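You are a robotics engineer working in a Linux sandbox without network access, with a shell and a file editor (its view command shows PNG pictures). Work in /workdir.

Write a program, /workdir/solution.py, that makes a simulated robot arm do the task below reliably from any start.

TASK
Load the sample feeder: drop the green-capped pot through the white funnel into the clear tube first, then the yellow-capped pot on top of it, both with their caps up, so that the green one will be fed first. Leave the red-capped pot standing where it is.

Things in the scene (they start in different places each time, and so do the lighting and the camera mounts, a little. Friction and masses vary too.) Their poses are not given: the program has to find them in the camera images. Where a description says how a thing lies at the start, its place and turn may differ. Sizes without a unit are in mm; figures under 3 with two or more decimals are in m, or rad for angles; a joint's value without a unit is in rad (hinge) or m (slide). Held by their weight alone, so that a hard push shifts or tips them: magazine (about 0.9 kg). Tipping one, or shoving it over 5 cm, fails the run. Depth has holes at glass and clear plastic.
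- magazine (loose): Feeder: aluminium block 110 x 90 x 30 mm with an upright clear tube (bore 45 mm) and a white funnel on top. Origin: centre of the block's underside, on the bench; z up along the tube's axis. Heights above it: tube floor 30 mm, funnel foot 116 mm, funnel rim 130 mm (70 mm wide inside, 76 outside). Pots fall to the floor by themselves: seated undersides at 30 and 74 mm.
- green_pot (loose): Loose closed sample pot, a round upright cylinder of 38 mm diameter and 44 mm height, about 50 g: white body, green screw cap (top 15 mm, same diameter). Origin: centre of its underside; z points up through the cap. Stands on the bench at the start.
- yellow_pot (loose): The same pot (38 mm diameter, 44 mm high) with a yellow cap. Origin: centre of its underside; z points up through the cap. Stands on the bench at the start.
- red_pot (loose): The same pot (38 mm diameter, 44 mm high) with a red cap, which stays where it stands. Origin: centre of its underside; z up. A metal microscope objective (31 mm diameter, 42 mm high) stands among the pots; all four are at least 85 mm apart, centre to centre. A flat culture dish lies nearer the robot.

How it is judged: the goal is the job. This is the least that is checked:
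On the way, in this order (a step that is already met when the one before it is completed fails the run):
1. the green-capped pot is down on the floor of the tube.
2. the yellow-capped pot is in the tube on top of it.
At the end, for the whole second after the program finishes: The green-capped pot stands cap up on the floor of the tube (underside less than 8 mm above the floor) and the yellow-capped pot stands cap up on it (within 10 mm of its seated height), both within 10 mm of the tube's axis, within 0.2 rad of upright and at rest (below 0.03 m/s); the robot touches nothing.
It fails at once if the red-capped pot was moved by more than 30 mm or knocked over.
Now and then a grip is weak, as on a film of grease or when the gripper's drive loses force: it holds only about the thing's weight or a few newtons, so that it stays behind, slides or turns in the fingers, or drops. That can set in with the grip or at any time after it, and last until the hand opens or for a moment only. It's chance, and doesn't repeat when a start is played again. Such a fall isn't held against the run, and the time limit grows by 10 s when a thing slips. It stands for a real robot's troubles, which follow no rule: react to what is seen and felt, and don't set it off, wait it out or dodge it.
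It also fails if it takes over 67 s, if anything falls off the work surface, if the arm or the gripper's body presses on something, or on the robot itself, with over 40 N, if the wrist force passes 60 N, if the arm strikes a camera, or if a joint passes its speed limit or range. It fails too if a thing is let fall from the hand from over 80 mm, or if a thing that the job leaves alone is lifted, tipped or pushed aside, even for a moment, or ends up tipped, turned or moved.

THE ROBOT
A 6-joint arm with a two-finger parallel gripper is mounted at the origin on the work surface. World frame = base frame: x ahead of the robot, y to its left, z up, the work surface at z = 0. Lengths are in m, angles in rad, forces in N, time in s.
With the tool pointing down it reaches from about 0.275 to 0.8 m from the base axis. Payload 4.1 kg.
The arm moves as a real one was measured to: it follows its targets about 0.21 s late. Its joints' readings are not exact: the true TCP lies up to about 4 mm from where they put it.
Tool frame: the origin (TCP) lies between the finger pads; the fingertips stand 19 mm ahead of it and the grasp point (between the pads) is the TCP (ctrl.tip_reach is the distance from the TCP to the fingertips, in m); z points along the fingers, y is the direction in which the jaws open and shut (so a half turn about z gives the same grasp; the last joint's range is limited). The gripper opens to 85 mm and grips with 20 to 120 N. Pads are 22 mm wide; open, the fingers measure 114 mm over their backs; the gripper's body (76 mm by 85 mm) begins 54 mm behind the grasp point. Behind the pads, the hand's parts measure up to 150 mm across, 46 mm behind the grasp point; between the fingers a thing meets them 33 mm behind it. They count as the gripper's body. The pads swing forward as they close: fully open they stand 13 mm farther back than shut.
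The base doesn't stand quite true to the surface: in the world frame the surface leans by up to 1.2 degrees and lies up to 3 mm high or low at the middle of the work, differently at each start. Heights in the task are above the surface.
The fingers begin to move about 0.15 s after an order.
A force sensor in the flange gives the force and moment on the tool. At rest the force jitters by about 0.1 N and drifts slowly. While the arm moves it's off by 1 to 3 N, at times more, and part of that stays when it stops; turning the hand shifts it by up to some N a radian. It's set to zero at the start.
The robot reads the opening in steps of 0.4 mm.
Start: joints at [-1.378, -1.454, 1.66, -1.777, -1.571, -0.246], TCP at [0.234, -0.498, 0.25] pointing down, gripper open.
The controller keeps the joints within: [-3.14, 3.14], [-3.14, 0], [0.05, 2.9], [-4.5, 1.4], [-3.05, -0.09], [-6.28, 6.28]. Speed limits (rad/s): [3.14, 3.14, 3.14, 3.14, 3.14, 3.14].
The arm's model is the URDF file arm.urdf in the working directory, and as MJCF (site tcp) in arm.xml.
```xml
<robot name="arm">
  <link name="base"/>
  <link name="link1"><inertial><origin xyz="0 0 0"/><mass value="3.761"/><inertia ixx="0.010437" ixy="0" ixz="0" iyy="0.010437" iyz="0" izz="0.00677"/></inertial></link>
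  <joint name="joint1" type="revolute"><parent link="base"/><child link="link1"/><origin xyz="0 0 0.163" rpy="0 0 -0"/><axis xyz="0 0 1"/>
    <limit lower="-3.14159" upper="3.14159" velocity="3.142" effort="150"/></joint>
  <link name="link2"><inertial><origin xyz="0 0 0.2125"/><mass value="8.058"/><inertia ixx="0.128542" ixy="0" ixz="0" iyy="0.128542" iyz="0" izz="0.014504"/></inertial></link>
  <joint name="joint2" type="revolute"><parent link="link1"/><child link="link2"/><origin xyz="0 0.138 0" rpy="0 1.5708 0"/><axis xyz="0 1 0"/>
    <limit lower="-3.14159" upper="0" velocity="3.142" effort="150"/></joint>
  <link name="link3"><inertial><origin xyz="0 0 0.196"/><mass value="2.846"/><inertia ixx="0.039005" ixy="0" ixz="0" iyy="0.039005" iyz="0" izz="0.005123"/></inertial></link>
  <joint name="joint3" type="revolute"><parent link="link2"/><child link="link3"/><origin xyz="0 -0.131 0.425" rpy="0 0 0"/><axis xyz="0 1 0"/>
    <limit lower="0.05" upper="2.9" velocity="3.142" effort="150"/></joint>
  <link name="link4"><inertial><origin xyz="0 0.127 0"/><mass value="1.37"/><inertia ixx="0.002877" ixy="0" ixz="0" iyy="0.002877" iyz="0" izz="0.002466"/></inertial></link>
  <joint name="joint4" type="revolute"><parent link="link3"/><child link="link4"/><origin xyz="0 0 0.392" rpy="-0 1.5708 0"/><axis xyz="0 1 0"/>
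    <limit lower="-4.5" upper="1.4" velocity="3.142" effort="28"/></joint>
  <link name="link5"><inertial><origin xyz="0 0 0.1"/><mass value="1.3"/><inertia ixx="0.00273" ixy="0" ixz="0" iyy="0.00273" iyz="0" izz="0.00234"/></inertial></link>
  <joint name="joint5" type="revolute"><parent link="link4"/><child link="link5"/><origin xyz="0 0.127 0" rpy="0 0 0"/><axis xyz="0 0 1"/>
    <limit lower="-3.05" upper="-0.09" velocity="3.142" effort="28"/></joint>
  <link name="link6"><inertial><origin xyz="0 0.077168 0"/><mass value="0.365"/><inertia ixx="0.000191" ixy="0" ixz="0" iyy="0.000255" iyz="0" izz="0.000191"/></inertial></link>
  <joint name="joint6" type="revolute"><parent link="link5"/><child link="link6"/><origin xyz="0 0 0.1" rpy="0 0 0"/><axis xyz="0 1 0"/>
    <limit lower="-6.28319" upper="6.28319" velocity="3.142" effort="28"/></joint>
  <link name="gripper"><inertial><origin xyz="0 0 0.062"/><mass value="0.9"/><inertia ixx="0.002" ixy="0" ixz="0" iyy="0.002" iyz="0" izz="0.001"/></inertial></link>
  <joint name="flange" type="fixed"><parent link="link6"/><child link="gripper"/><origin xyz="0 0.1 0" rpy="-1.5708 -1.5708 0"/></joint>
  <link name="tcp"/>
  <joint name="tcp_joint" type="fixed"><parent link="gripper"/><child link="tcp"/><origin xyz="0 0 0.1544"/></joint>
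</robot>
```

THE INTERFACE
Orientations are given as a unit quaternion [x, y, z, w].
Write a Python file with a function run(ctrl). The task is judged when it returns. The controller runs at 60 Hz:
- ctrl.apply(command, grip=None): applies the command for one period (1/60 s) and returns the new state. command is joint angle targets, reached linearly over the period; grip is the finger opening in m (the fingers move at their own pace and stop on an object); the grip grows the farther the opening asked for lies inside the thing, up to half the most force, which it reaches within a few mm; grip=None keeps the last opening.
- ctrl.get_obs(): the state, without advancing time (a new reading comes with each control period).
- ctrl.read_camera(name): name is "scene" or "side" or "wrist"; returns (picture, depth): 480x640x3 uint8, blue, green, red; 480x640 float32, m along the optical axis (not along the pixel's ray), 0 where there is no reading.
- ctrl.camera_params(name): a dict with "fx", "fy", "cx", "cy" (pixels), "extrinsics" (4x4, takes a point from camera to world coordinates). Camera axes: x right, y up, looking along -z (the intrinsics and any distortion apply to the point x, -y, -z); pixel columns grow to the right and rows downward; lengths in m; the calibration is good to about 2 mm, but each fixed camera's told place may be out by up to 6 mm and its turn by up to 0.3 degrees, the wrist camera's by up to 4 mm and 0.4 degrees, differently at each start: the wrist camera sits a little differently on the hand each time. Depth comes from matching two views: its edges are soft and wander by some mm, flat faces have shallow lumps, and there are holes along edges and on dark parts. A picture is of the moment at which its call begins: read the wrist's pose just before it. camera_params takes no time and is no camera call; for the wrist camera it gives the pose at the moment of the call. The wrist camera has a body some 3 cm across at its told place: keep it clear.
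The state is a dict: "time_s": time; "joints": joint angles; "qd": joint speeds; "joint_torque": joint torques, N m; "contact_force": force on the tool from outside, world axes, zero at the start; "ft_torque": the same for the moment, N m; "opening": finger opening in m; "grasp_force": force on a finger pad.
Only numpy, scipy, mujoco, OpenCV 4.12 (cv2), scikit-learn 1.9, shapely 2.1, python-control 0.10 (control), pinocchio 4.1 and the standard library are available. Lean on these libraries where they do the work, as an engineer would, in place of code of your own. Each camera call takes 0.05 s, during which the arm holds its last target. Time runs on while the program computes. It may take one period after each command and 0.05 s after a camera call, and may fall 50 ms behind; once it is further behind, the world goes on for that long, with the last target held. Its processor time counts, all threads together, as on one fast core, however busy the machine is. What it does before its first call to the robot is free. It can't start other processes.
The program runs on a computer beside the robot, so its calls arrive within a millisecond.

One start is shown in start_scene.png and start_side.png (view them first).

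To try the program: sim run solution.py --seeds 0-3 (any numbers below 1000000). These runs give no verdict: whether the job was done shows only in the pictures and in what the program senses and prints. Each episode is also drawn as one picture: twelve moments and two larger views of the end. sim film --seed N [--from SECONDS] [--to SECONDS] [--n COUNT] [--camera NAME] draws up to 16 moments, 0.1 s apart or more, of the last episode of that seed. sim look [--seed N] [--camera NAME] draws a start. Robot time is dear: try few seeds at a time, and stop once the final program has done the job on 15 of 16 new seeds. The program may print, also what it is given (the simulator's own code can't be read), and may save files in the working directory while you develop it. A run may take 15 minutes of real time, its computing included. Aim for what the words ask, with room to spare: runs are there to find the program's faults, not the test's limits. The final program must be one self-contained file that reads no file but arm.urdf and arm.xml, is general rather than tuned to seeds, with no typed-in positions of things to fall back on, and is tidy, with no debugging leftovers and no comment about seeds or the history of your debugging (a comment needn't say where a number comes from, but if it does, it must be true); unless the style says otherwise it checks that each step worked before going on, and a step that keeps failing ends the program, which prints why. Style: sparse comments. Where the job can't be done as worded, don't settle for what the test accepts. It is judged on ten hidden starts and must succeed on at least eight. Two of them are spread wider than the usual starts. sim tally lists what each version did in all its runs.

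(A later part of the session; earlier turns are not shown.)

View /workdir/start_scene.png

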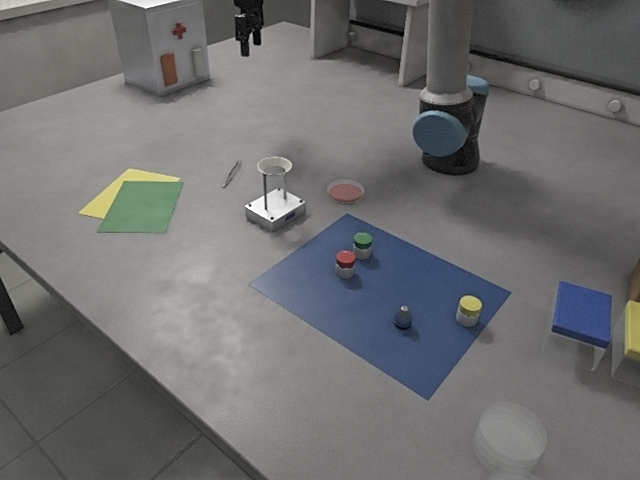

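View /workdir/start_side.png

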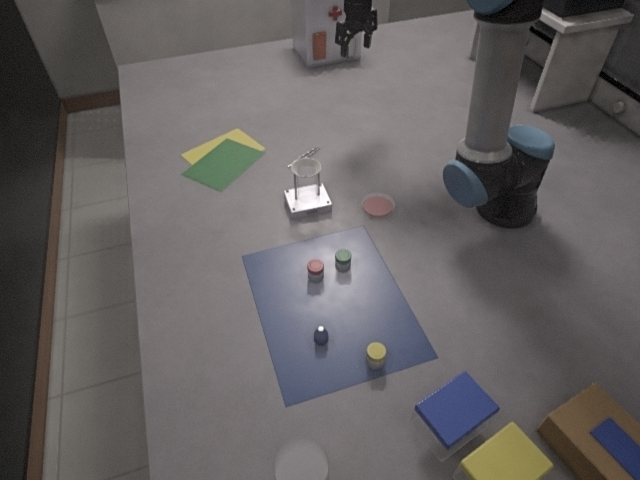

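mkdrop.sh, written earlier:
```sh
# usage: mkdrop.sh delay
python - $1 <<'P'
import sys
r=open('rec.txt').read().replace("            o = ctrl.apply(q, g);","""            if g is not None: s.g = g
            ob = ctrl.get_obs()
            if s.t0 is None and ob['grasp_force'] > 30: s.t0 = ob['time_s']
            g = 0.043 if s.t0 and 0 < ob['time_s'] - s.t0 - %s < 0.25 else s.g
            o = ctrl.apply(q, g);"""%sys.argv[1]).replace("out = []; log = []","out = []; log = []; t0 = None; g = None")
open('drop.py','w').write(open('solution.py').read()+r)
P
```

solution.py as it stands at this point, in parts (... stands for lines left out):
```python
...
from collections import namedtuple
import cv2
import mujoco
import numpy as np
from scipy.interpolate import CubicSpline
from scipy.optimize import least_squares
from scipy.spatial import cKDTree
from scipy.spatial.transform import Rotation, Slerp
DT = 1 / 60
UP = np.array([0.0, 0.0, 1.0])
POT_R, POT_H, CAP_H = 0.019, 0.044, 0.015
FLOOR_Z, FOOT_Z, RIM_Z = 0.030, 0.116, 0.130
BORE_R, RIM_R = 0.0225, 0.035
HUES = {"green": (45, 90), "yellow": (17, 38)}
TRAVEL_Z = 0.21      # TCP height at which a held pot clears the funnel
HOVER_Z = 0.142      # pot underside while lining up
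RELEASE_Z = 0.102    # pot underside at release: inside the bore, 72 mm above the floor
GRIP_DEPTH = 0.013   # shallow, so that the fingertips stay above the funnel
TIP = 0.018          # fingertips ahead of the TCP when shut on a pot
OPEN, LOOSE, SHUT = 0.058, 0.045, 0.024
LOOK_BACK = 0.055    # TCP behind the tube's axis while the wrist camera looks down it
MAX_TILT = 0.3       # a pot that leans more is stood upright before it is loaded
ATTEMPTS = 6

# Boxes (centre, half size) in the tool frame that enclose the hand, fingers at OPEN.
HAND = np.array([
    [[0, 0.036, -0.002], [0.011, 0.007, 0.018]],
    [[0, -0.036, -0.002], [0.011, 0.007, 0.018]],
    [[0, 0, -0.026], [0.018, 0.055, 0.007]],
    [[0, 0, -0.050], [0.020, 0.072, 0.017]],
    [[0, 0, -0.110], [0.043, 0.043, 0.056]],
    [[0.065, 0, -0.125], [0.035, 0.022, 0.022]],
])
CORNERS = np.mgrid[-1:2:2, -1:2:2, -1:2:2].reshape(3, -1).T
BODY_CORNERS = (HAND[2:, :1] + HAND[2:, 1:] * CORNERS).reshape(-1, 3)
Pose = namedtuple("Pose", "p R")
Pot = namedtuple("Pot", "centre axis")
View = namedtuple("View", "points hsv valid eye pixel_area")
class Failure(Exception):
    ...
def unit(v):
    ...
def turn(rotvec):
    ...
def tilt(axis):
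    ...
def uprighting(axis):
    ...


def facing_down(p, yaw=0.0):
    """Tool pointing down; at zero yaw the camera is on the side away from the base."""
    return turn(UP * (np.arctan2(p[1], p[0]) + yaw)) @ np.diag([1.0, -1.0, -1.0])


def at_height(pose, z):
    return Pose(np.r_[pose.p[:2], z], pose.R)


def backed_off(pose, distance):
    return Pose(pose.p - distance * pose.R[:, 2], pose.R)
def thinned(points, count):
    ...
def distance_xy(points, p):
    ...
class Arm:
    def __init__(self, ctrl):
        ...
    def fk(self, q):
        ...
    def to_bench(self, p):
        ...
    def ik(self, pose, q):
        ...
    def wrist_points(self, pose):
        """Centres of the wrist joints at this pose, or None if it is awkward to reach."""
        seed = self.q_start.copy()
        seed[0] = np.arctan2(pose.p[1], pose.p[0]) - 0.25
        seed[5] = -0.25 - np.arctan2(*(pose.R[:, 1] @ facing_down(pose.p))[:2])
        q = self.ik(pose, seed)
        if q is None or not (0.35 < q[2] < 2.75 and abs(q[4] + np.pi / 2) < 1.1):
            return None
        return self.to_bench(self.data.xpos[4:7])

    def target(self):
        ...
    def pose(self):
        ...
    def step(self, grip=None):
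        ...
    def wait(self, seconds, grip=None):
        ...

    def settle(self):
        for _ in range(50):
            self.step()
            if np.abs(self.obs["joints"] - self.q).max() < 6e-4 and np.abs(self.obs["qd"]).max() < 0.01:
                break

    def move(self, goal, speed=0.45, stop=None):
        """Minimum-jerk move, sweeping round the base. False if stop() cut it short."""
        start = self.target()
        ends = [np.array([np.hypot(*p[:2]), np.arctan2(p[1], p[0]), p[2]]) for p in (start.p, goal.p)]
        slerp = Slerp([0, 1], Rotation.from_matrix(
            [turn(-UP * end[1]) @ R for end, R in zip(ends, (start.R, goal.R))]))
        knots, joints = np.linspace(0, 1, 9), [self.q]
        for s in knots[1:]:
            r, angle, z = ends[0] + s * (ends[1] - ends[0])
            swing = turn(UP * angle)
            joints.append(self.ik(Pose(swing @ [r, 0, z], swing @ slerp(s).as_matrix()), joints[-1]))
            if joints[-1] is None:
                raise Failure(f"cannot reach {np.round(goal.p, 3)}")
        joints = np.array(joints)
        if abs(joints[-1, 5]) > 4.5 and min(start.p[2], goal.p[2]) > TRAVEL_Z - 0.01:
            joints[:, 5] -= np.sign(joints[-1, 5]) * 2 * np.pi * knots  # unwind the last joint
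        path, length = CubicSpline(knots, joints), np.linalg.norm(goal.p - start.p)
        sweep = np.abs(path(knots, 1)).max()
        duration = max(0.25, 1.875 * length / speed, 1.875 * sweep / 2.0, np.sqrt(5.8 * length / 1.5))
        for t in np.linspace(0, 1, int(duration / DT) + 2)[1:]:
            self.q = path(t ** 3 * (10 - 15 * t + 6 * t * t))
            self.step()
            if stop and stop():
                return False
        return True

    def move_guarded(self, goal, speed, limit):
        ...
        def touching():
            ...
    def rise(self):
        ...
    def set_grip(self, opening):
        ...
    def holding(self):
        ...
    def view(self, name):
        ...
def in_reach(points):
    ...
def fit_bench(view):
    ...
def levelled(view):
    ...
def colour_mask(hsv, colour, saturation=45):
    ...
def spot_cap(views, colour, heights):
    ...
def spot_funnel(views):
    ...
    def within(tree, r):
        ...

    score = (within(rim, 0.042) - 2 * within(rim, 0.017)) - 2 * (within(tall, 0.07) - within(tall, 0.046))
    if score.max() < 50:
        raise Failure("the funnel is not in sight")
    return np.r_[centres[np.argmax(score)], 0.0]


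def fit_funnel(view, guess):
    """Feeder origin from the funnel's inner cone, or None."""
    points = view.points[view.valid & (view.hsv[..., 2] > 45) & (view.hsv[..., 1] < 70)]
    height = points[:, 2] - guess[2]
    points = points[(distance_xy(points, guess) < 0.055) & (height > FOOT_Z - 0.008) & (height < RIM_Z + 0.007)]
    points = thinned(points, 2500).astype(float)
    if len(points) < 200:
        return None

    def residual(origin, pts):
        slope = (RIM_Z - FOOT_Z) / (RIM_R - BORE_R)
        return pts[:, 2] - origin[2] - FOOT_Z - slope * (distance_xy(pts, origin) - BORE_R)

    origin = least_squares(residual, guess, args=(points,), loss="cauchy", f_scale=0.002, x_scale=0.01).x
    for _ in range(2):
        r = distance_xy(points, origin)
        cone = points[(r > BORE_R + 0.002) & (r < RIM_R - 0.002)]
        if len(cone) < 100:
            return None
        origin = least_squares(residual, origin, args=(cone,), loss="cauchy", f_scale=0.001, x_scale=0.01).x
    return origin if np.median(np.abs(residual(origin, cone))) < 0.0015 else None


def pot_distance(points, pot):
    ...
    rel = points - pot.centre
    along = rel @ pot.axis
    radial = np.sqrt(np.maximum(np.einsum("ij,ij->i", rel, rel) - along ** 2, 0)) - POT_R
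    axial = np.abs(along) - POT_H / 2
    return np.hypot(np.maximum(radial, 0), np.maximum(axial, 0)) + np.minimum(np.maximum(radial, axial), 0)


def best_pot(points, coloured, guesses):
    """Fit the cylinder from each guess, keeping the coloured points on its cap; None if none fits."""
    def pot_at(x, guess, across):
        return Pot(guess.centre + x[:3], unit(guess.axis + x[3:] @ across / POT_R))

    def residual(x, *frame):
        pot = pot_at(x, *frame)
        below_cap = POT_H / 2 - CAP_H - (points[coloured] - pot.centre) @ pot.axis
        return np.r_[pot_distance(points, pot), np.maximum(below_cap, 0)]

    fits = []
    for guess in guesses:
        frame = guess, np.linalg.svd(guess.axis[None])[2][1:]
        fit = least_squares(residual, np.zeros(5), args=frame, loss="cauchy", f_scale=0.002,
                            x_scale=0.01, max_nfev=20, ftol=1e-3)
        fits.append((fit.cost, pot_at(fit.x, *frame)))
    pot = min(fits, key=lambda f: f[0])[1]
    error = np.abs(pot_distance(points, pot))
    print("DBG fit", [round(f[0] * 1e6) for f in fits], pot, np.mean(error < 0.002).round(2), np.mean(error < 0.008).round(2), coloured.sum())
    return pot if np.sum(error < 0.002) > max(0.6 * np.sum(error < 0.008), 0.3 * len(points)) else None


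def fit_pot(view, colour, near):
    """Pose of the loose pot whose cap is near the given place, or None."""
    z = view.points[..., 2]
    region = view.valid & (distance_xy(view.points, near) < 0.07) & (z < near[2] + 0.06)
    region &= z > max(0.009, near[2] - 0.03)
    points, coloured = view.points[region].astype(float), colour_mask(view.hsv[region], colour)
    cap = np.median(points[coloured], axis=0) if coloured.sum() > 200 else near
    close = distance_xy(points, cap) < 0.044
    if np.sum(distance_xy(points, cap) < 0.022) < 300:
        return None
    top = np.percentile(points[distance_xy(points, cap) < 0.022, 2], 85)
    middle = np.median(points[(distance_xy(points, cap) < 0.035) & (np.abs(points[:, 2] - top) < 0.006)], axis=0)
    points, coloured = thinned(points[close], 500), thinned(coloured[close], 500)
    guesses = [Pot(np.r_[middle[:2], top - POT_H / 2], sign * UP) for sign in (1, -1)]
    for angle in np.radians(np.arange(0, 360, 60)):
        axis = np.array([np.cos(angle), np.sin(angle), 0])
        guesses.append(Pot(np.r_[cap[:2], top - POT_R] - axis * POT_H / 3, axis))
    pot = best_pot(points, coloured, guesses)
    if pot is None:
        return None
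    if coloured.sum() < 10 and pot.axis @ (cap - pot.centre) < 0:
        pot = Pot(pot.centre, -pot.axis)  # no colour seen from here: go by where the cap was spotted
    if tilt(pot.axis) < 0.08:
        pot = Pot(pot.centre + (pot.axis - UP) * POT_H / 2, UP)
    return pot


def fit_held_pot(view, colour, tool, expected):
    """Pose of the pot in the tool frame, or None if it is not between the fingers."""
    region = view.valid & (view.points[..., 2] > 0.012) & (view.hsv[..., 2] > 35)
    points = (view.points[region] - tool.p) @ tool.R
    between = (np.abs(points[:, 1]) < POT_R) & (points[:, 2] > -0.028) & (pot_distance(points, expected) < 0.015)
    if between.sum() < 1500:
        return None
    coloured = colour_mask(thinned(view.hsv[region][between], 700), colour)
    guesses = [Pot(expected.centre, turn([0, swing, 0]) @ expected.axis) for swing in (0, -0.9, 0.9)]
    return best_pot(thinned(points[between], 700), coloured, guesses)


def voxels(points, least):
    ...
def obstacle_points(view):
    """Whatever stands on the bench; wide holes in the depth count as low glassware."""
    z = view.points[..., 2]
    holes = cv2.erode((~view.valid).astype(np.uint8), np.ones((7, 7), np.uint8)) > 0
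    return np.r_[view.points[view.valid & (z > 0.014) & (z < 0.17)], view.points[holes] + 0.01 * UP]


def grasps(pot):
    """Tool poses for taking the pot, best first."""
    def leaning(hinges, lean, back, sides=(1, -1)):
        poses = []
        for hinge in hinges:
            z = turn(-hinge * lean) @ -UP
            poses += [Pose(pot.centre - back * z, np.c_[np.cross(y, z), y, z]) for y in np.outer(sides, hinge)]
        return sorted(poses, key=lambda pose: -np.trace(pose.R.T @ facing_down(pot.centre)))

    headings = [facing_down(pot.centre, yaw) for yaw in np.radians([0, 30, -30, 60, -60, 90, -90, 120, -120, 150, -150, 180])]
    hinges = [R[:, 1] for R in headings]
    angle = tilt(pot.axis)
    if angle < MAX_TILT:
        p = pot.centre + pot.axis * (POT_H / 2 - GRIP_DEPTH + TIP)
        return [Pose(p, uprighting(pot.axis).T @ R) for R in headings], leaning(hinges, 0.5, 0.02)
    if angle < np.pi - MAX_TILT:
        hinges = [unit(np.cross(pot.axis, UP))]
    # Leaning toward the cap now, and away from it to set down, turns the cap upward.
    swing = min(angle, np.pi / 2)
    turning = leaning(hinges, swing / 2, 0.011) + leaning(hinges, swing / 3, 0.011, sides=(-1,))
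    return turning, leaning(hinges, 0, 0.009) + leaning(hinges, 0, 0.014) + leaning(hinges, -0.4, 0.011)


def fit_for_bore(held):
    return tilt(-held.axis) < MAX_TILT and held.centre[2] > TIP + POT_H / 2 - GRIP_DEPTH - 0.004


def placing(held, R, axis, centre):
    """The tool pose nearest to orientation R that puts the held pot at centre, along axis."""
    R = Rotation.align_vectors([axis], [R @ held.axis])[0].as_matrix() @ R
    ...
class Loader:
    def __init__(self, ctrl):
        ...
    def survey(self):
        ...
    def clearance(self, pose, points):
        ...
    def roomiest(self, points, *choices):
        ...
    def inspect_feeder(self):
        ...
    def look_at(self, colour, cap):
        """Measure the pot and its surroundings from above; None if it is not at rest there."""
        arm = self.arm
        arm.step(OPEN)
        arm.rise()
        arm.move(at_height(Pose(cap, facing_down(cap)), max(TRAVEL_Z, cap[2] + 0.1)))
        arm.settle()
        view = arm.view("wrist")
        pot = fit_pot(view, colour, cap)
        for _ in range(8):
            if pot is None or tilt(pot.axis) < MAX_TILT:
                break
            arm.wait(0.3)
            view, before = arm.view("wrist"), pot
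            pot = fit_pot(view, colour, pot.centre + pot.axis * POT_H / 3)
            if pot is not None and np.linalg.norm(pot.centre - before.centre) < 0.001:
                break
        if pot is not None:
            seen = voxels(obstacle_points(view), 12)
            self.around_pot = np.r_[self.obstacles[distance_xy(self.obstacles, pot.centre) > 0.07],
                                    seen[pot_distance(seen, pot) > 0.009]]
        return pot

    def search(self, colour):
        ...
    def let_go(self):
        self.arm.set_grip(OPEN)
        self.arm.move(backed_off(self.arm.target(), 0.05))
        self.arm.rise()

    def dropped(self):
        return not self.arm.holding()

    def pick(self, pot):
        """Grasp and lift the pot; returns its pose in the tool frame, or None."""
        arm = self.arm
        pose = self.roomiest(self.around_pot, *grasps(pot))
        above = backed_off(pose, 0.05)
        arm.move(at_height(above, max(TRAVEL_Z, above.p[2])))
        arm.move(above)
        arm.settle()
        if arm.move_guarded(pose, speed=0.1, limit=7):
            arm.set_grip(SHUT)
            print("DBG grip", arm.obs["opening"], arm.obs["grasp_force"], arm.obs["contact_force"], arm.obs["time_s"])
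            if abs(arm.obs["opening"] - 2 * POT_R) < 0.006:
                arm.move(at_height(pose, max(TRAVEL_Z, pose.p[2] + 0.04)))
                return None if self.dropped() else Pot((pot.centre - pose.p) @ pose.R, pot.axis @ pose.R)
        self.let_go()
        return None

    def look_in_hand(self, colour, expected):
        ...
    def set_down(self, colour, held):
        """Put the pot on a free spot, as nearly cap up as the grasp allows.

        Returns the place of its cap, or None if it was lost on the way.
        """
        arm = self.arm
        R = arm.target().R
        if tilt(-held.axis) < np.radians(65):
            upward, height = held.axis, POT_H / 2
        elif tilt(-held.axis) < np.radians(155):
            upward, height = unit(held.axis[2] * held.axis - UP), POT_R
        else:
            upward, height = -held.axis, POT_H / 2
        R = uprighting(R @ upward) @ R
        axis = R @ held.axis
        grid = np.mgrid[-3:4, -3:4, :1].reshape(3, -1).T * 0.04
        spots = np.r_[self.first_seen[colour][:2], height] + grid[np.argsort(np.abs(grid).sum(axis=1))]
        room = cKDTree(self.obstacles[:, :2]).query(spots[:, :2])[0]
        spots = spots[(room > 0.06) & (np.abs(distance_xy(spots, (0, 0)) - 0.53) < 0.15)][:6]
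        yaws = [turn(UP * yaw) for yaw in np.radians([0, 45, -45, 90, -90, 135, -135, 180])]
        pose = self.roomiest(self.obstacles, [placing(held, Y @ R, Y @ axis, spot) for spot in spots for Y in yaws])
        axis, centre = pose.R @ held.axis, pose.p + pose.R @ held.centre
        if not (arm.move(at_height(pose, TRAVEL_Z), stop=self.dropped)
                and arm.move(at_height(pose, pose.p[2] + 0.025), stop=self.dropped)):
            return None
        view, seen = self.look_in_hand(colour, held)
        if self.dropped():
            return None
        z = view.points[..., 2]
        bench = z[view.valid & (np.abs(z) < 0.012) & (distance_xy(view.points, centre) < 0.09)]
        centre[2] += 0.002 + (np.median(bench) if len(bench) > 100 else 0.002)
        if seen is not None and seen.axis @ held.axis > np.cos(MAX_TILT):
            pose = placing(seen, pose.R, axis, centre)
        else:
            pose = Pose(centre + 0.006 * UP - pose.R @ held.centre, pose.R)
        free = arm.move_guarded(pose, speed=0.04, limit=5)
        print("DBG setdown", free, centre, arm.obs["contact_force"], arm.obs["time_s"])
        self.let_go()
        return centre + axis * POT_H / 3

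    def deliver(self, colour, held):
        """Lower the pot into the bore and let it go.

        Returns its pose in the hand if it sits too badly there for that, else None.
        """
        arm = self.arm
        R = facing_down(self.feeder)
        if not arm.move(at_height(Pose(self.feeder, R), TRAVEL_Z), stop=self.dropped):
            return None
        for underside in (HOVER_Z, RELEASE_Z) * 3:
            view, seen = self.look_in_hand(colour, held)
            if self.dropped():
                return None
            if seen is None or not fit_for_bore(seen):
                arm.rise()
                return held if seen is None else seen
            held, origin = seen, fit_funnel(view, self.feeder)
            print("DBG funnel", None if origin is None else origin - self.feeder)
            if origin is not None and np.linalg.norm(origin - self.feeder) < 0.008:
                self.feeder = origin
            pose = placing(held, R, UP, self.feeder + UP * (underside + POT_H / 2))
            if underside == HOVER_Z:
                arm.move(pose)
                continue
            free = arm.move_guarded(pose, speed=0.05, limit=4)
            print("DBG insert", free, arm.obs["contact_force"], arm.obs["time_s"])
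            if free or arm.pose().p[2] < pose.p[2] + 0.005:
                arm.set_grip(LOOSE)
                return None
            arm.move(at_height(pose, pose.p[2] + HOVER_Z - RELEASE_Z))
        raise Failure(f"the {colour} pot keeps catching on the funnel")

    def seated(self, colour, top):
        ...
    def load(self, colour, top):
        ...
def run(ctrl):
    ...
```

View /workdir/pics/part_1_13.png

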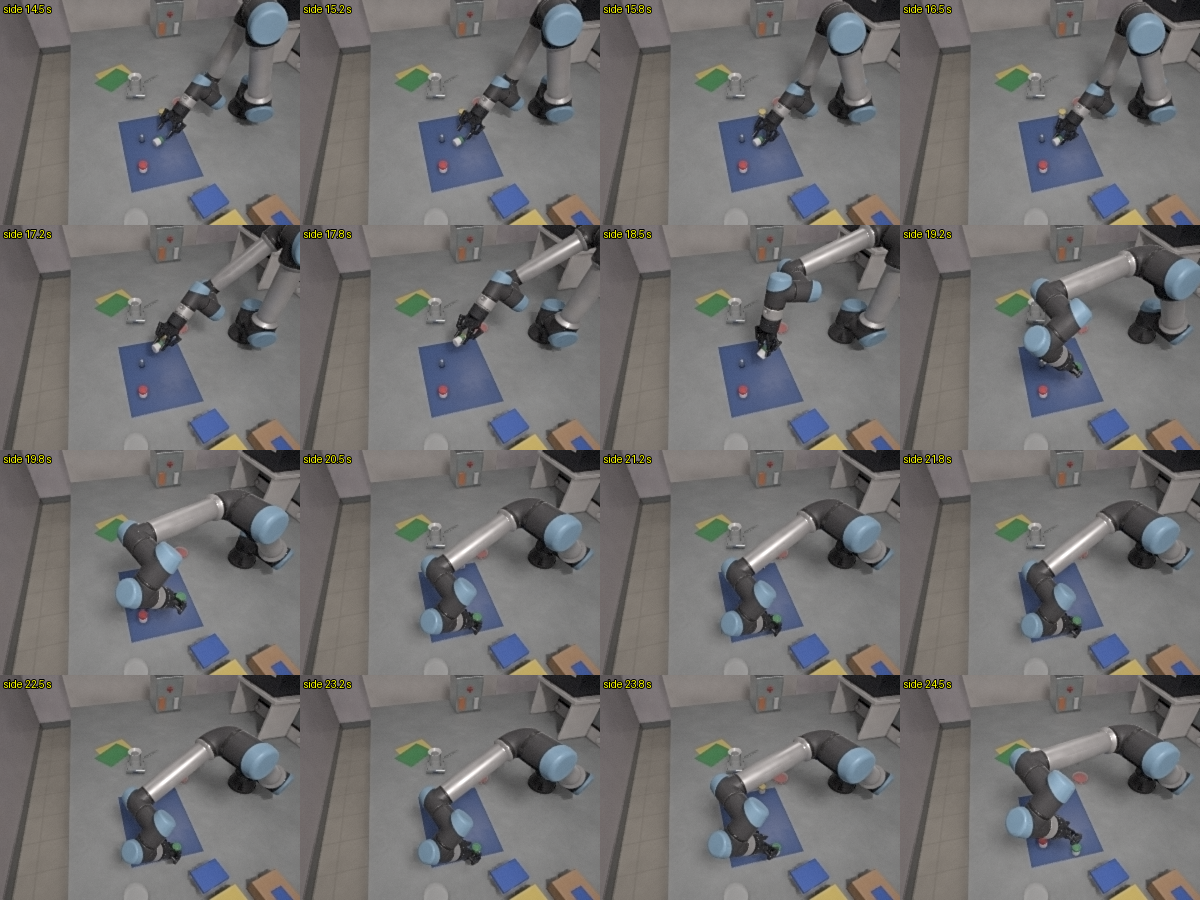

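```bash
cd /workdir; cat > edit.py <<'E'
s=open('solution.py').read()
def rep(a,b):
    global s
    assert s.count(a)==1,a
    s=s.replace(a,b)
rep("sides=(-1,)","sides=(1,)")
rep("speed=0.45, stop=None","speed=0.8, stop=None")
rep("1.875 * sweep / 2.0, np.sqrt(5.8 * length / 1.5)","1.875 * sweep / JOINT_SPEED, np.sqrt(5.8 * length / ACCELERATION)")
rep("ATTEMPTS = 6\n","CARRY_SPEED, JOINT_SPEED, ACCELERATION = 0.5, 2.3, 2.5\nATTEMPTS = 6\n")
rep("arm.move(at_height(pose, max(TRAVEL_Z, pose.p[2] + 0.04)))","arm.move(at_height(pose, max(TRAVEL_Z, pose.p[2] + 0.04)), CARRY_SPEED)")
rep("    def pick(self",'''    def carry(self, pose):
        return self.arm.move(pose, CARRY_SPEED, stop=self.dropped)

    def pick(self''')
rep('''        if not (arm.move(at_height(pose, TRAVEL_Z), stop=self.dropped)
                and arm.move(at_height(pose, pose.p[2] + 0.025), stop=self.dropped)):''','''        if not (self.carry(at_height(pose, TRAVEL_Z)) and self.carry(at_height(pose, pose.p[2] + 0.02))):''')
rep("arm.move(at_height(Pose(self.feeder, R), TRAVEL_Z), stop=self.dropped)","self.carry(at_height(Pose(self.feeder, R), TRAVEL_Z))")
rep('''height] + grid[np.argsort(np.abs(grid).sum(axis=1))]
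''','''height] + grid
        spots = spots[np.argsort(distance_xy(spots, arm.target().p))]
''')
rep('''        spots = spots[(room > 0.06) & (np.abs(distance_xy(spots, (0, 0)) - 0.53) < 0.15)][:6]''','''        spots = spots[(room > 0.065) & (distance_xy(spots, self.feeder) > 0.17)
                      & (np.abs(distance_xy(spots, (0, 0)) - 0.55) < 0.12)][:6]''')
rep("            if origin is not None and np.linalg","            if origin is not None and np.linalg")
open('solution.py','w').write(s)
E
python edit.py
cat solution.py - rec.txt > flip.py <<'E'

_fp, _fh, _cm, state = fit_pot, fit_held_pot, colour_mask, {'flip': True}
def fit_pot(v, c, n):
    p = _fp(v, c, n)
    if p is not None and p.axis[2] < -0.9: state['flip'] = False
    print('REAL', p, state)
    return Pot(p.centre, -p.axis) if p is not None and state['flip'] else p
def fit_held_pot(v, c, t, e):
    if not state['flip']: return _fh(v, c, t, e)
    p = _fh(v, c, t, Pot(e.centre, -e.axis)); return p and Pot(p.centre, -p.axis)
E
sim run flip.py --seeds 20 | grep -v "DBG funnel"; bash mkdrop.sh 1.85; sim run drop.py --seeds 21-23 | grep -v "DBG funnel"
```

```text
seed 20: stopped at 67.00 s: out of time (67.0 s, 0.4 s of it while the program computed)
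  peaks (forces smoothed over 0.04 s; joint_speed as a share of its limit): {'wrist_N': 8.83, 'joint_speed': 0.66}
  printed:
    DBG [ 0.444 -0.156  0.   ] {'green': array([0.449 , 0.1229, 0.0388]), 'yellow': array([0.5145, 0.0653, 0.0402])}
    DBG feeder [ 0.4401 -0.1567 -0.0042] {'green': np.float64(0.0), 'yellow': np.float64(0.0)} 0.03042577165154227 1313
    DBG fit [188, 4794, 256, 212, 192, 188, 188, 188] Pot(centre=array([0.4429, 0.1226, 0.0192]), axis=array([-0.0018, -0.0198,  0.9998])) 0.96 0.99 442
    REAL Pot(centre=array([0.4429, 0.1222, 0.0192]), axis=array([0., 0., 1.])) {'flip': True}
    DBG fit [198, 4724, 470, 360, 201, 199, 198, 198] Pot(centre=array([0.443 , 0.1225, 0.0192]), axis=array([ 0.0068, -0.0101,  0.9999])) 0.95 0.99 432
    REAL Pot(centre=array([0.4432, 0.1223, 0.0192]), axis=array([0., 0., 1.])) {'flip': True}
    DBG gaps [ -inf 0.    0.014 0.018]
    DBG grip 0.036096 60.58934569358826 [-3.3513 -5.756   1.5706] 8.0667
    DBG gaps [0.015]
    DBG fit [543, 543, 543] Pot(centre=array([0.0018, 0.0003, 0.0114]), axis=array([ 0.7046,  0.0129, -0.7095])) 0.89 0.94 449
    DBG setdown True [0.449  0.1229 0.0196] [-0.8632 -3.7301  1.8232] 12.7667
    DBG fit [781, 2785, 150, 150, 150, 788, 1966, 778] Pot(centre=array([0.4474, 0.1235, 0.0154]), axis=array([ 0.6893,  0.7244, -0.015 ])) 0.99 1.0 201
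    REAL Pot(centre=array([0.4474, 0.1235, 0.0154]), axis=array([ 0.6893,  0.7244, -0.015 ])) {'flip': True}
    DBG fit [807, 2848, 150, 150, 150, 816, 810, 810] Pot(centre=array([0.4476, 0.1235, 0.0154]), axis=array([ 0.6947,  0.7192, -0.009 ])) 0.98 1.0 201
    REAL Pot(centre=array([0.4476, 0.1235, 0.0154]), axis=array([ 0.6947,  0.7192, -0.009 ])) {'flip': True}
    DBG gaps [0.012 0.012 0.013]
    DBG grip 0.036096 59.63878691196442 [ 2.4065 -2.3126  5.7171] 21.2417
    DBG gaps [ 0.013  0.013  0.     0.013  0.      -inf -0.029  0.011  0.013  0.013  0.012  0.013  0.      -inf  0.     0.013  0.013  0.013  0.013  0.013  0.003   -inf  0.009   -inf  0.011  0.013  0.     0.013
      0.     0.003  0.     0.     0.013  0.011  0.013  0.013  0.004   -inf  0.009  0.013  0.013  0.012  0.013  0.013  0.013   -inf  0.013   -inf]
    DBG fit [249, 854, 249] Pot(centre=array([-0.0013, -0.0002,  0.0104]), axis=array([-0.8661,  0.0072,  0.4998])) 0.95 0.98 55
    DBG setdown True [0.409  0.2029 0.0224] [ 0.0709 -6.7835 -3.6922] 26.3833
    DBG fit [199, 199, 615, 596, 711, 670, 673, 740] Pot(centre=array([0.4075, 0.2008, 0.0193]), axis=array([-0.0026, -0.0032, -1.    ])) 0.96 1.0 0
    REAL Pot(centre=array([0.4075, 0.2009, 0.0193]), axis=array([0., 0., 1.])) {'flip': True}
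    DBG fit [170, 170, 540, 554, 612, 611, 557, 611] Pot(centre=array([0.4074, 0.2011, 0.0193]), axis=array([0.0074, 0.0033, 1.    ])) 0.96 0.99 0
    REAL Pot(centre=array([0.4074, 0.2011, 0.0193]), axis=array([-0.0074, -0.0033, -1.    ])) {'flip': False}
    DBG gaps [0.023]
    DBG grip 0.03648 59.80104982852936 [ 0.3464 -2.8996  6.6624] 35.95
    DBG gaps [ -inf 0.022]
    DBG fit [338, 338, 338] Pot(centre=array([0.    , 0.    , 0.0091]), axis=array([ 0.6998, -0.0028,  0.7144])) 0.93 0.98 186
    DBG setdown True [0.409  0.2029 0.0195] [-1.2033 -6.5642 -2.614 ] 41.0
    DBG fit [776, 2786, 147, 147, 147, 798, 1930, 749] Pot(centre=array([0.4083, 0.2018, 0.0158]), axis=array([ 0.3268,  0.9451, -0.0068])) 0.97 1.0 202
    REAL Pot(centre=array([0.4083, 0.2018, 0.0158]), axis=array([ 0.3268,  0.9451, -0.0068])) {'flip': False}
    DBG fit [761, 2774, 155, 155, 155, 815, 1981, 762] Pot(centre=array([0.4082, 0.2018, 0.0159]), axis=array([ 0.3342,  0.9425, -0.0107])) 0.97 1.0 197
    REAL Pot(centre=array([0.4082, 0.2018, 0.0159]), axis=array([ 0.3342,  0.9425, -0.0107])) {'flip': False}
    DBG gaps [0.018]
    DBG grip 0.036096 59.54971969127655 [-0.5384 -3.8167  6.0479] 48.3833
    DBG gaps [0.025]
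    DBG fit [331, 331, 331] Pot(centre=array([-0.0002, -0.0001,  0.0094]), axis=array([ 0.7086, -0.0007, -0.7056])) 0.95 0.98 624
    DBG setdown True [0.409  0.2029 0.0225] [-0.8563 -6.3841 -3.1564] 53.0833
    DBG fit [217, 4821, 248, 288, 220, 219, 217, 217] Pot(centre=array([0.4081, 0.2009, 0.0193]), axis=array([ 0.0087, -0.0063,  0.9999])) 0.95 0.99 441
    REAL Pot(centre=array([0.4083, 0.2008, 0.0193]), axis=array([0., 0., 1.])) {'flip': False}
    DBG gaps [0.06]
    DBG grip 0.035712 59.000932574272156 [-4.2362 -4.3385  7.9235] 59.6667
    DBG fit [197, 197, 197] Pot(centre=array([ 0.0004, -0.    ,  0.0263]), axis=array([ 0.0085,  0.0163, -0.9998])) 0.97 0.99 518
    DBG fit [191, 191, 191] Pot(centre=array([ 0.0004, -0.0001,  0.0263]), axis=array([ 0.0051,  0.0025, -1.    ])) 0.97 0.99 516
    DBG insert True [-2.3792 -1.0203 -0.3907] 64.85
    DBG feeder [ 0.4402 -0.1568 -0.0043] {'green': np.float64(1.0), 'yellow': np.float64(0.0)} 0.0750858442699106 1800
    The green pot is seated, cap up.
    d/r16647.pkl
seed 20 drawn, picture: /workdir/pics/film_15_20.png
1 run
seed 21: ran (14.08 s, 0.63 s of it while the program computed)
  peaks (forces smoothed over 0.04 s; joint_speed as a share of its limit): {'wrist_N': 5.42, 'joint_speed': 0.43}
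  printed:
    DBG [ 0.504 -0.168  0.   ] {'green': array([0.6003, 0.2003, 0.0428]), 'yellow': array([0.5186, 0.0022, 0.04  ])}
    DBG feeder [ 0.5097 -0.165  -0.0002] {'green': np.float64(0.0), 'yellow': np.float64(0.0)} 0.030508558405649897 1374
    DBG fit [189, 5484, 439, 296, 202, 189, 189, 201] Pot(centre=array([0.6038, 0.1931, 0.0221]), axis=array([-0.0128,  0.0012,  0.9999])) 0.97 1.0 509
    DBG gaps [0.059]
    DBG grip 0.035712 59.57959055900574 [-1.0911  0.0573  4.4059] 6.7083
    DBG fit [6267, 6296, 2997] Pot(centre=array([0.0041, 0.0059, 0.0338]), axis=array([-0.7156,  0.0507,  0.6967])) 0.21 0.67 335
    DBG feeder [ 0.5097 -0.1649  0.    ] {'green': np.float64(0.6428571428571429), 'yellow': np.float64(0.0)} 0.1461281596409862 3304
    The green pot slipped or moved; looking for it.
    DBG search [ 0.5148 -0.1732  0.1405] 10.6583
    DBG feeder [ 0.5097 -0.1651 -0.0001] {'green': np.float64(0.652962515114873), 'yellow': np.float64(0.0)} 0.14636520127299282 3308
    DBG fit [1305, 3032, 1600, 1795, 1747, 1311, 1305, 1306] Pot(centre=array([ 0.5088, -0.1715,  0.1253]), axis=array([-0.063 , -0.6836,  0.7272])) 0.57 0.77 167
    DBG fit [1306, 3023, 1620, 1808, 2054, 1306, 1306, 1306] Pot(centre=array([ 0.5085, -0.171 ,  0.1254]), axis=array([-0.0603, -0.6727,  0.7374])) 0.57 0.77 165
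    DBG gaps [0. 0. 0.]
    DBG gaps [0. 0. 0. 0. 0. 0.]
    Stopped: there is no room for the hand.
    d/r38353.pkl
seed 22: ran (35.66 s, 0.46 s of it while the program computed)
  peaks (forces smoothed over 0.04 s; joint_speed as a share of its limit): {'wrist_N': 8.87, 'joint_speed': 0.45}
  printed:
    DBG [ 0.576 -0.27   0.   ] {'green': array([0.507 , 0.1313, 0.041 ]), 'yellow': array([0.3268, 0.2933, 0.0403])}
    DBG feeder [ 0.5818 -0.2667  0.0014] {'green': np.float64(0.0), 'yellow': np.float64(0.0)} 0.03100748026901716 1402
    DBG fit [289, 4806, 457, 673, 291, 289, 289, 331] Pot(centre=array([0.5079, 0.1273, 0.0237]), axis=array([-0.0125,  0.0022,  0.9999])) 0.93 1.0 446
    DBG gaps [0.051]
    DBG grip 0.035712 59.215686321258545 [ 0.5393 -0.5129  6.167 ] 6.5333
    DBG fit [1176, 1071, 1176] Pot(centre=array([-0.0124, -0.0009,  0.0039]), axis=array([ 1.    ,  0.0071, -0.0058])) 0.76 0.93 72
    DBG feeder [ 0.5819 -0.2667  0.0016] {'green': np.float64(0.0), 'yellow': np.float64(0.0)} 0.030837909358655723 1386
    The green pot slipped or moved; looking for it.
    DBG search [ 0.6641 -0.0468  0.0418] 10.6167
    DBG fit [240, 4895, 434, 266, 244, 240, 240, 270] Pot(centre=array([ 0.6657, -0.0556,  0.0244]), axis=array([-0.0029, -0.0086,  1.    ])) 0.94 1.0 455
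    DBG gaps [0.065]
    DBG grip 0.035712 59.72018659114838 [ 1.2097 -0.7405  4.3455] 15.225
    DBG fit [305, 305, 305] Pot(centre=array([-0.0003,  0.0002,  0.0278]), axis=array([-0.0079, -0.005 , -1.    ])) 0.94 0.97 531
    DBG fit [255, 255, 255] Pot(centre=array([-0.0004,  0.0002,  0.0278]), axis=array([-0.0123, -0.0076, -0.9999])) 0.95 0.98 527
    DBG insert True [ 0.3041 -0.3404 -0.3162] 19.8417
    DBG feeder [ 0.5818 -0.2666  0.0015] {'green': np.float64(1.0), 'yellow': np.float64(0.0)} 0.07506823332335093 1864
    The green pot is seated, cap up.
    DBG fit [315, 5067, 398, 627, 321, 322, 315, 316] Pot(centre=array([0.3285, 0.2903, 0.0231]), axis=array([-0.0026, -0.0005,  1.    ])) 0.94 0.99 477
    DBG gaps [0.064]
    DBG grip 0.035712 58.99366557598114 [ 0.1605 -0.9263  8.2739] 26.6917
    DBG fit [337, 337, 337] Pot(centre=array([-0.0005,  0.0002,  0.0277]), axis=array([-0.0008, -0.004 , -1.    ])) 0.94 0.96 559
    DBG fit [324, 324, 324] Pot(centre=array([-0.0004,  0.0004,  0.0278]), axis=array([ 0.0012, -0.0134, -0.9999])) 0.94 0.97 558
    DBG insert True [ 0.6118 -1.0446 -0.1359] 32.625
    DBG feeder [ 0.5818 -0.2666  0.0015] {'green': np.float64(0.0), 'yellow': np.float64(1.0)} 0.11890630736315985 2665
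    The yellow pot is seated, cap up.
    d/r62544.pkl
seed 23: ran (22.05 s, 0.23 s of it while the program computed)
  peaks (forces smoothed over 0.04 s; joint_speed as a share of its limit): {'wrist_N': 6.87, 'joint_speed': 0.4}
  printed:
    DBG [ 0.57  -0.264  0.   ] {'green': array([0.5781, 0.0871, 0.0433]), 'yellow': array([ 0.6256, -0.0027,  0.0407])}
    DBG feeder [ 0.5734 -0.2587  0.0029] {'green': np.float64(0.0), 'yellow': np.float64(0.0)} 0.030544337280862095 1394
    DBG fit [228, 4878, 1005, 335, 228, 228, 228, 240] Pot(centre=array([0.5754, 0.0814, 0.026 ]), axis=array([-0.0217,  0.0168,  0.9996])) 0.95 0.99 446
    DBG gaps [0.033]
    DBG grip 0.035328 59.216596484184265 [-4.239   3.0118  5.5506] 6.4083
    DBG fit [915, 736, 916] Pot(centre=array([-0.0118, -0.0002,  0.0021]), axis=array([ 1.    ,  0.0003, -0.0074])) 0.82 0.95 0
    DBG feeder [ 0.5734 -0.259   0.0029] {'green': np.float64(1.0), 'yellow': np.float64(0.0)} 0.0750811697752828 1898
    The green pot is seated, cap up.
    DBG fit [265, 5010, 948, 332, 266, 266, 268, 270] Pot(centre=array([ 0.6232, -0.0054,  0.0261]), axis=array([0.0065, 0.0103, 0.9999])) 0.94 0.99 454
    DBG gaps [0.067]
    DBG grip 0.035328 59.28601920604706 [-3.1746  2.924   4.5209] 14.2333
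    DBG fit [222, 222, 222] Pot(centre=array([0.0004, 0.0004, 0.0275]), axis=array([ 0.009 , -0.0074, -0.9999])) 0.97 0.98 600
    DBG fit [231, 231, 231] Pot(centre=array([0.0004, 0.0002, 0.0274]), axis=array([ 0.0034, -0.0038, -1.    ])) 0.97 0.98 577
    DBG insert True [-1.7256  2.3478 -0.1321] 19.0333
    DBG feeder [ 0.5734 -0.2591  0.0029] {'green': np.float64(0.0), 'yellow': np.float64(1.0)} 0.11903490259425774 2720
    The yellow pot is seated, cap up.
    d/r10059.pkl
seed 21 drawn, picture: /workdir/pics/film_18_21.png
seed 22 drawn, picture: /workdir/pics/film_18_22.png
seed 23 drawn, picture: /workdir/pics/film_18_23.png
3 run
```

```bash
cd /workdir; cat > edit.py <<'E'
s=open('solution.py').read()
def rep(a,b):
    global s
    assert s.count(a)==1,a
    s=s.replace(a,b)
rep('''def at_height(''','''def yaw_of(pose):
    R = uprighting(-pose.R[:, 2]) @ pose.R
    return np.arctan2(R[1, 0], R[0, 0]) - np.arctan2(pose.p[1], pose.p[0])


def at_height(''')
rep("seed[5] = -0.25 - np.arctan2(*(pose.R[:, 1] @ facing_down(pose.p))[:2])","seed[5] = -0.25 - yaw_of(pose)")
rep('''def fit_funnel(''','''def above_cone(origin, points):
    slope = (RIM_Z - FOOT_Z) / (RIM_R - BORE_R)
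    return points[..., 2] - origin[2] - FOOT_Z - slope * (distance_xy(points, origin) - BORE_R)


def without_funnel(view, origin):
    r = distance_xy(view.points, origin)
    funnel = (r > BORE_R) & (r < RIM_R + 0.007) & (above_cone(origin, view.points) < 0.003)
    return view._replace(valid=view.valid & ~(funnel & (view.points[..., 2] > FOOT_Z - 0.03)
                                              & (view.points[..., 2] < origin[2] + RIM_Z + 0.003)))


def fit_funnel(''')
rep('''
    def residual(origin, pts):
        slope = (RIM_Z - FOOT_Z) / (RIM_R - BORE_R)
        return pts[:, 2] - origin[2] - FOOT_Z - slope * (distance_xy(pts, origin) - BORE_R)

''','')
s=s.replace("least_squares(residual, guess, args=(points,)","least_squares(above_cone, guess, args=(points,)").replace("least_squares(residual, origin,","least_squares(above_cone, origin,").replace("np.abs(residual(origin, cone))","np.abs(above_cone(origin, cone))")
rep('''def best_pot(points, coloured, guesses):
    """Fit the cylinder from each guess, keeping the coloured points on its cap; None if none fits."""''','''def best_pot(points, coloured, guesses, cap):
    """Fit the cylinder from each guess, keeping the coloured points on its cap; None if none fits.

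    If no colour shows, the cap is taken to be the end nearer to the given place.
    """''')
rep('''    error = np.abs(pot_distance(points, pot))
''','''    if coloured.sum() < 10 and pot.axis @ (cap - pot.centre) < 0:
        pot = Pot(pot.centre, -pot.axis)
    error = np.abs(pot_distance(points, pot))
''')
rep('''    pot = best_pot(points, coloured, guesses)
    if pot is None:
        return None
    if coloured.sum() < 10 and pot.axis @ (cap - pot.centre) < 0:
        pot = Pot(pot.centre, -pot.axis)  # no colour seen from here: go by where the cap was spotted
    if tilt(pot.axis) < 0.08:''','''    pot = best_pot(points, coloured, guesses, cap)
    if pot is not None and tilt(pot.axis) < 0.08:''')
rep("(0, -0.9, 0.9)]\n    return best_pot(thinned(points[between], 700), coloured, guesses)","(0, -0.9, 0.9, np.pi)]\n    return best_pot(thinned(points[between], 700), coloured, guesses, expected.centre + expected.axis * POT_H)")
rep('''def grasps(pot):
    """Tool poses for taking the pot, best first."""''','''def grasps(pot, yaw):
    """The wanted tool poses for taking the pot, and those that will do to move it clear; least turn first."""''')
rep("pose.R.T @ facing_down(pot.centre)))","pose.R.T @ headings[0]))")
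rep("headings = [facing_down(pot.centre, yaw) for yaw in np.radians([0, 30, -30, 60, -60, 90, -90, 120, -120, 150, -150, 180])]","headings = [facing_down(pot.centre, yaw + np.radians(step)) for step in sorted(range(-150, 181, 30), key=abs)]")
rep('''def fit_for_bore''','''def funnel_grasp(pot, feeder, yaw):
    """Pinch the part of a pot caught in the funnel that stands above the rim."""
    upper = pot.axis * np.sign(pot.axis[2])
    tips = feeder[2] + RIM_Z + 0.002
    if pot.centre[2] + upper[2] * POT_H / 2 < tips + 0.002:
        raise Failure("the pot is stuck in the funnel, out of the fingers' reach")
    p = pot.centre + upper * upper[2] * POT_H / 2
    R = facing_down(p, yaw)
    y = unit(np.cross(pot.axis, UP) + 1e-6 * R[:, 1])
    y *= np.sign(y @ R[:, 1])
    return Pose(np.r_[p[:2], max(tips, p[2] - GRIP_DEPTH) + TIP], np.c_[np.cross(y, -UP), y, -UP])


def fit_for_bore''')
rep("arm.move(at_height(Pose(cap, facing_down(cap)), max(TRAVEL_Z, cap[2] + 0.1)))","arm.move(at_height(Pose(cap, facing_down(cap, yaw_of(arm.target()))), max(TRAVEL_Z, cap[2] + 0.1)))")
rep("pot = fit_pot(view, colour, cap)","pot = fit_pot(without_funnel(view, self.feeder), colour, cap)")
rep("pot = fit_pot(view, colour, pot.centre","pot = fit_pot(without_funnel(view, self.feeder), colour, pot.centre")
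rep('''        pose = self.roomiest(self.around_pot, *grasps(pot))
''','''        if distance_xy(pot.centre, self.feeder) < RIM_R and pot.centre[2] > FOOT_Z - POT_R:
            pose = funnel_grasp(pot, self.feeder, yaw_of(arm.target()))
        else:
            pose = self.roomiest(self.around_pot, *grasps(pot, yaw_of(arm.target())))
''')
open('solution.py','w').write(s)
E
python edit.py;  bash mkdrop.sh 1.85; sim run drop.py --seeds 21 | grep -v "DBG funnel"; bash mkdrop.sh 1.8; sim run drop.py --seeds 21,24 | grep -v "DBG funnel"
```

```text
seed 21: ran (45.22 s, 0.48 s of it while the program computed)
  peaks (forces smoothed over 0.04 s; joint_speed as a share of its limit): {'wrist_N': 11.49, 'joint_speed': 0.68}
  printed:
    DBG [ 0.51  -0.168  0.   ] {'green': array([0.6005, 0.2002, 0.0421]), 'yellow': array([0.5174, 0.0021, 0.0393])}
    DBG feeder [ 0.5097 -0.165  -0.0001] {'green': np.float64(0.0), 'yellow': np.float64(0.0)} 0.030480442191185862 1358
    DBG fit [260, 5534, 832, 334, 264, 260, 260, 273] Pot(centre=array([0.6035, 0.1931, 0.0221]), axis=array([-0.0145,  0.0011,  0.9999])) 0.95 1.0 513
    DBG gaps [0.059]
    DBG grip 0.035712 59.5844703912735 [-0.6206  0.1393  3.9168] 6.4667
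    DBG fit [6788, 6699, 6767, 2921] Pot(centre=array([0.0025, 0.009 , 0.0336]), axis=array([-0.1514,  0.5184,  0.8416])) 0.38 0.68 348
    DBG feeder [ 0.5097 -0.1649 -0.    ] {'green': np.float64(0.4162763466042155), 'yellow': np.float64(0.0)} 0.14443164275665393 3416
    The green pot slipped or moved; looking for it.
    DBG search [ 0.5093 -0.1776  0.142 ] 10.4167
    DBG feeder [ 0.5098 -0.1649  0.0001] {'green': np.float64(0.4126937701082188), 'yellow': np.float64(0.0)} 0.14443567787429656 3419
    DBG fit [170, 1238, 954, 945, 970, 170, 170, 170] Pot(centre=array([ 0.5071, -0.1708,  0.1273]), axis=array([-0.2868, -0.7868,  0.5465])) 0.96 0.99 246
    DBG fit [110, 1202, 937, 915, 917, 115, 110, 110] Pot(centre=array([ 0.5072, -0.1708,  0.1274]), axis=array([-0.2858, -0.7891,  0.5437])) 0.98 1.0 253
    DBG grip 0.035328 59.5947003364563 [-2.5471  0.8022  2.4694] 16.0417
    DBG gaps [ 0.01   0.005   -inf  0.002   -inf  0.001  0.01  -0.014  0.01   0.01    -inf  0.      -inf  0.     0.01  -0.002  0.01   0.      -inf  0.      -inf  0.001  0.01  -0.002  0.01   0.01    -inf  0.
       -inf  0.     0.01   0.01   0.01   0.      -inf  0.      -inf  0.     0.01   0.      -inf  0.01    -inf  0.      -inf  0.     0.01   0.009]
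    DBG fit [287, 287, 287, 2172] Pot(centre=array([ 0.0119, -0.0002,  0.023 ]), axis=array([-0.836 ,  0.0054, -0.5487])) 0.94 0.98 218
    DBG setdown False [0.6005 0.0802 0.0247] [-2.1613 -1.7721  0.446 ] 20.375
    DBG fit [202, 4861, 289, 625, 216, 202, 202, 202] Pot(centre=array([0.6021, 0.0829, 0.0222]), axis=array([-0.0164, -0.0079,  0.9998])) 0.95 0.99 444
    DBG gaps [0.051]
    DBG grip 0.035712 59.55181181430817 [-1.3489 -0.1533  4.6532] 26.5833
    DBG fit [442, 442, 442, 5726] Pot(centre=array([0.0011, 0.0001, 0.0306]), axis=array([-0.0148, -0.0107, -0.9998])) 0.92 0.95 502
    DBG fit [352, 352, 352, 5737] Pot(centre=array([0.0012, 0.0001, 0.0306]), axis=array([-0.0144, -0.0064, -0.9999])) 0.93 0.97 512
    DBG insert True [-0.3231  0.5101 -0.0633] 31.3833
    DBG feeder [ 0.5102 -0.1651 -0.0002] {'green': np.float64(1.0), 'yellow': np.float64(0.0)} 0.07496870654372681 1853
    The green pot is seated, cap up.
    DBG fit [226, 4871, 443, 242, 226, 226, 226, 231] Pot(centre=array([ 0.512 , -0.0003,  0.0224]), axis=array([-0.0114, -0.0098,  0.9999])) 0.95 0.99 443
    DBG gaps [0.013 0.027]
    DBG grip 0.035712 59.219430685043335 [-0.5791  0.5327  5.7534] 37.6333
    DBG fit [323, 323, 323, 6216] Pot(centre=array([0.0001, 0.0002, 0.0266]), axis=array([ 0.0051, -0.0047, -1.    ])) 0.93 0.97 562
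    DBG fit [305, 305, 305, 6217] Pot(centre=array([0.0002, 0.0001, 0.0266]), axis=array([ 0.0136, -0.0138, -0.9998])) 0.94 0.98 564
    DBG insert True [-0.4268  0.4996  0.142 ] 42.2
    DBG feeder [ 0.5102 -0.1651 -0.0002] {'green': np.float64(0.0), 'yellow': np.float64(1.0)} 0.11919748398747097 2649
    The yellow pot is seated, cap up.
    d/r38353.pkl
seed 21 drawn, picture: /workdir/pics/film_19_21.png
1 run
seed 21: ran (14.99 s, 0.07 s of it while the program computed)
  peaks (forces smoothed over 0.04 s; joint_speed as a share of its limit): {'wrist_N': 5.33, 'joint_speed': 0.43}
  printed:
    DBG [ 0.51  -0.168  0.   ] {'green': array([0.6005, 0.2002, 0.0421]), 'yellow': array([0.5174, 0.0021, 0.0393])}
    DBG feeder [ 0.5097 -0.165  -0.0001] {'green': np.float64(0.0), 'yellow': np.float64(0.0)} 0.030480442191185862 1358
    DBG fit [260, 5534, 832, 334, 264, 260, 260, 273] Pot(centre=array([0.6035, 0.1931, 0.0221]), axis=array([-0.0145,  0.0011,  0.9999])) 0.95 1.0 513
    DBG gaps [0.059]
    DBG grip 0.035712 59.58437740802765 [-1.      0.3302  4.0382] 6.4417
    DBG fit [3040, 3018, 3153, 3040] Pot(centre=array([0.0087, 0.0009, 0.0338]), axis=array([ 0.5817, -0.0551, -0.8115])) 0.27 0.67 0
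    DBG feeder [ 0.5094 -0.1654  0.0001] {'green': np.float64(0.01983365323096609), 'yellow': np.float64(0.0)} 0.14543744090573546 3126
    The green pot slipped or moved; looking for it.
    DBG search None 12.025
    DBG feeder [ 0.5095 -0.1653  0.0001] {'green': np.float64(0.017862838915470493), 'yellow': np.float64(0.0)} 0.14539620994253352 3135
    Stopped: the green pot is lost from sight.
    d/r38353.pkl
seed 24: ran (52.08 s, 0.2 s of it while the program computed)
  peaks (forces smoothed over 0.04 s; joint_speed as a share of its limit): {'wrist_N': 6.71, 'joint_speed': 0.68}
  printed:
    DBG [ 0.45  -0.294  0.   ] {'green': array([0.5696, 0.157 , 0.0389]), 'yellow': array([ 0.7073, -0.0077,  0.0408])}
    DBG feeder [ 0.4544 -0.29   -0.0042] {'green': np.float64(0.0), 'yellow': np.float64(0.0)} 0.030466639048713773 1332
    DBG fit [244, 4789, 309, 259, 250, 244, 244, 246] Pot(centre=array([0.5699, 0.1603, 0.0198]), axis=array([-0.0006, -0.0093,  1.    ])) 0.95 1.0 442
    DBG gaps [0.028]
    DBG grip 0.035712 59.55067455768585 [ 0.2506 -2.0925  4.5414] 6.3833
    DBG feeder [ 0.4543 -0.2908 -0.0044] {'green': np.float64(0.0), 'yellow': np.float64(0.0)} 0.030672153383672605 1330
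    The green pot slipped or moved; looking for it.
    DBG search [ 0.5361 -0.1447  0.0241] 10.0333
    DBG fit [741, 2496, 161, 161, 161, 780, 1757, 726] Pot(centre=array([ 0.5281, -0.1578,  0.0151]), axis=array([0.4297, 0.903 , 0.0031])) 0.96 1.0 172
    DBG fit [742, 2549, 148, 148, 148, 753, 1777, 759] Pot(centre=array([ 0.5282, -0.1578,  0.0151]), axis=array([0.4265, 0.9045, 0.0087])) 0.98 1.0 179
    DBG gaps [0.019]
    DBG grip 0.03648 59.653576612472534 [ 2.5273 -0.0751  2.8371] 15.625
    The green pot slipped or moved; looking for it.
    DBG search [ 0.5384 -0.1456  0.0265] 16.8417
    DBG fit [790, 2790, 132, 132, 132, 794, 2146, 776] Pot(centre=array([ 0.5242, -0.158 ,  0.015 ]), axis=array([0.4187, 0.9081, 0.0119])) 0.98 1.0 219
    DBG fit [749, 2703, 131, 131, 131, 807, 2138, 749] Pot(centre=array([ 0.5243, -0.1582,  0.015 ]), axis=array([0.4315, 0.9021, 0.006 ])) 0.99 1.0 217
    DBG gaps [0.019]
    DBG grip 0.03648 59.67305660247803 [ 2.3179 -0.0976  2.6951] 22.175
    DBG gaps [0.022]
    DBG fit [530, 530, 530, 6095] Pot(centre=array([-0.0018, -0.0019,  0.0137]), axis=array([ 0.7015,  0.0001, -0.7127])) 0.89 0.95 523
    DBG setdown True [0.5296 0.037  0.0252] [ 1.6535 -1.8107 -1.5435] 26.475
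    DBG fit [255, 4666, 259, 843, 339, 262, 255, 255] Pot(centre=array([0.5274, 0.0351, 0.0195]), axis=array([ 0.0077, -0.018 ,  0.9998])) 0.94 0.99 433
    DBG gaps [0.028]
    DBG grip 0.035712 59.290409088134766 [ 1.2033 -1.0408  6.0594] 32.3167
    DBG fit [305, 305, 305, 5887] Pot(centre=array([-0.0002, -0.003 ,  0.0271]), axis=array([-0.0045,  0.013 , -0.9999])) 0.94 0.98 530
    DBG fit [293, 293, 293, 5856] Pot(centre=array([-0.0002, -0.0032,  0.0271]), axis=array([-0.0088,  0.0096, -0.9999])) 0.95 0.98 527
    DBG insert True [ 0.2829 -0.6409 -0.3262] 37.4667
    DBG feeder [ 0.4543 -0.2907 -0.0043] {'green': np.float64(1.0), 'yellow': np.float64(0.0)} 0.07498993251809391 1801
    The green pot is seated, cap up.
    DBG fit [259, 5563, 361, 271, 260, 259, 259, 272] Pot(centre=array([ 0.7062, -0.0066,  0.0193]), axis=array([-0.0091, -0.0092,  0.9999])) 0.96 1.0 514
    DBG gaps [0.06]
    DBG grip 0.035712 59.99094486236572 [ 0.674  -1.652   3.4714] 43.85
    DBG fit [362, 362, 362, 6302] Pot(centre=array([-0.0006, -0.003 ,  0.0273]), axis=array([ 0.0095,  0.0036, -0.9999])) 0.93 0.97 568
    DBG fit [311, 311, 311, 6352] Pot(centre=array([-0.0006, -0.0032,  0.0273]), axis=array([-0.0006,  0.0069, -1.    ])) 0.95 0.98 575
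    DBG insert True [-0.1322 -0.8094 -0.4303] 49.0667
    DBG feeder [ 0.4544 -0.2907 -0.0042] {'green': np.float64(0.0), 'yellow': np.float64(1.0)} 0.11902729006178193 2541
    The yellow pot is seated, cap up.
    d/r75005.pkl
seed 21 drawn, picture: /workdir/pics/film_21_21.png
seed 24 drawn, picture: /workdir/pics/film_21_24.png
2 run
```

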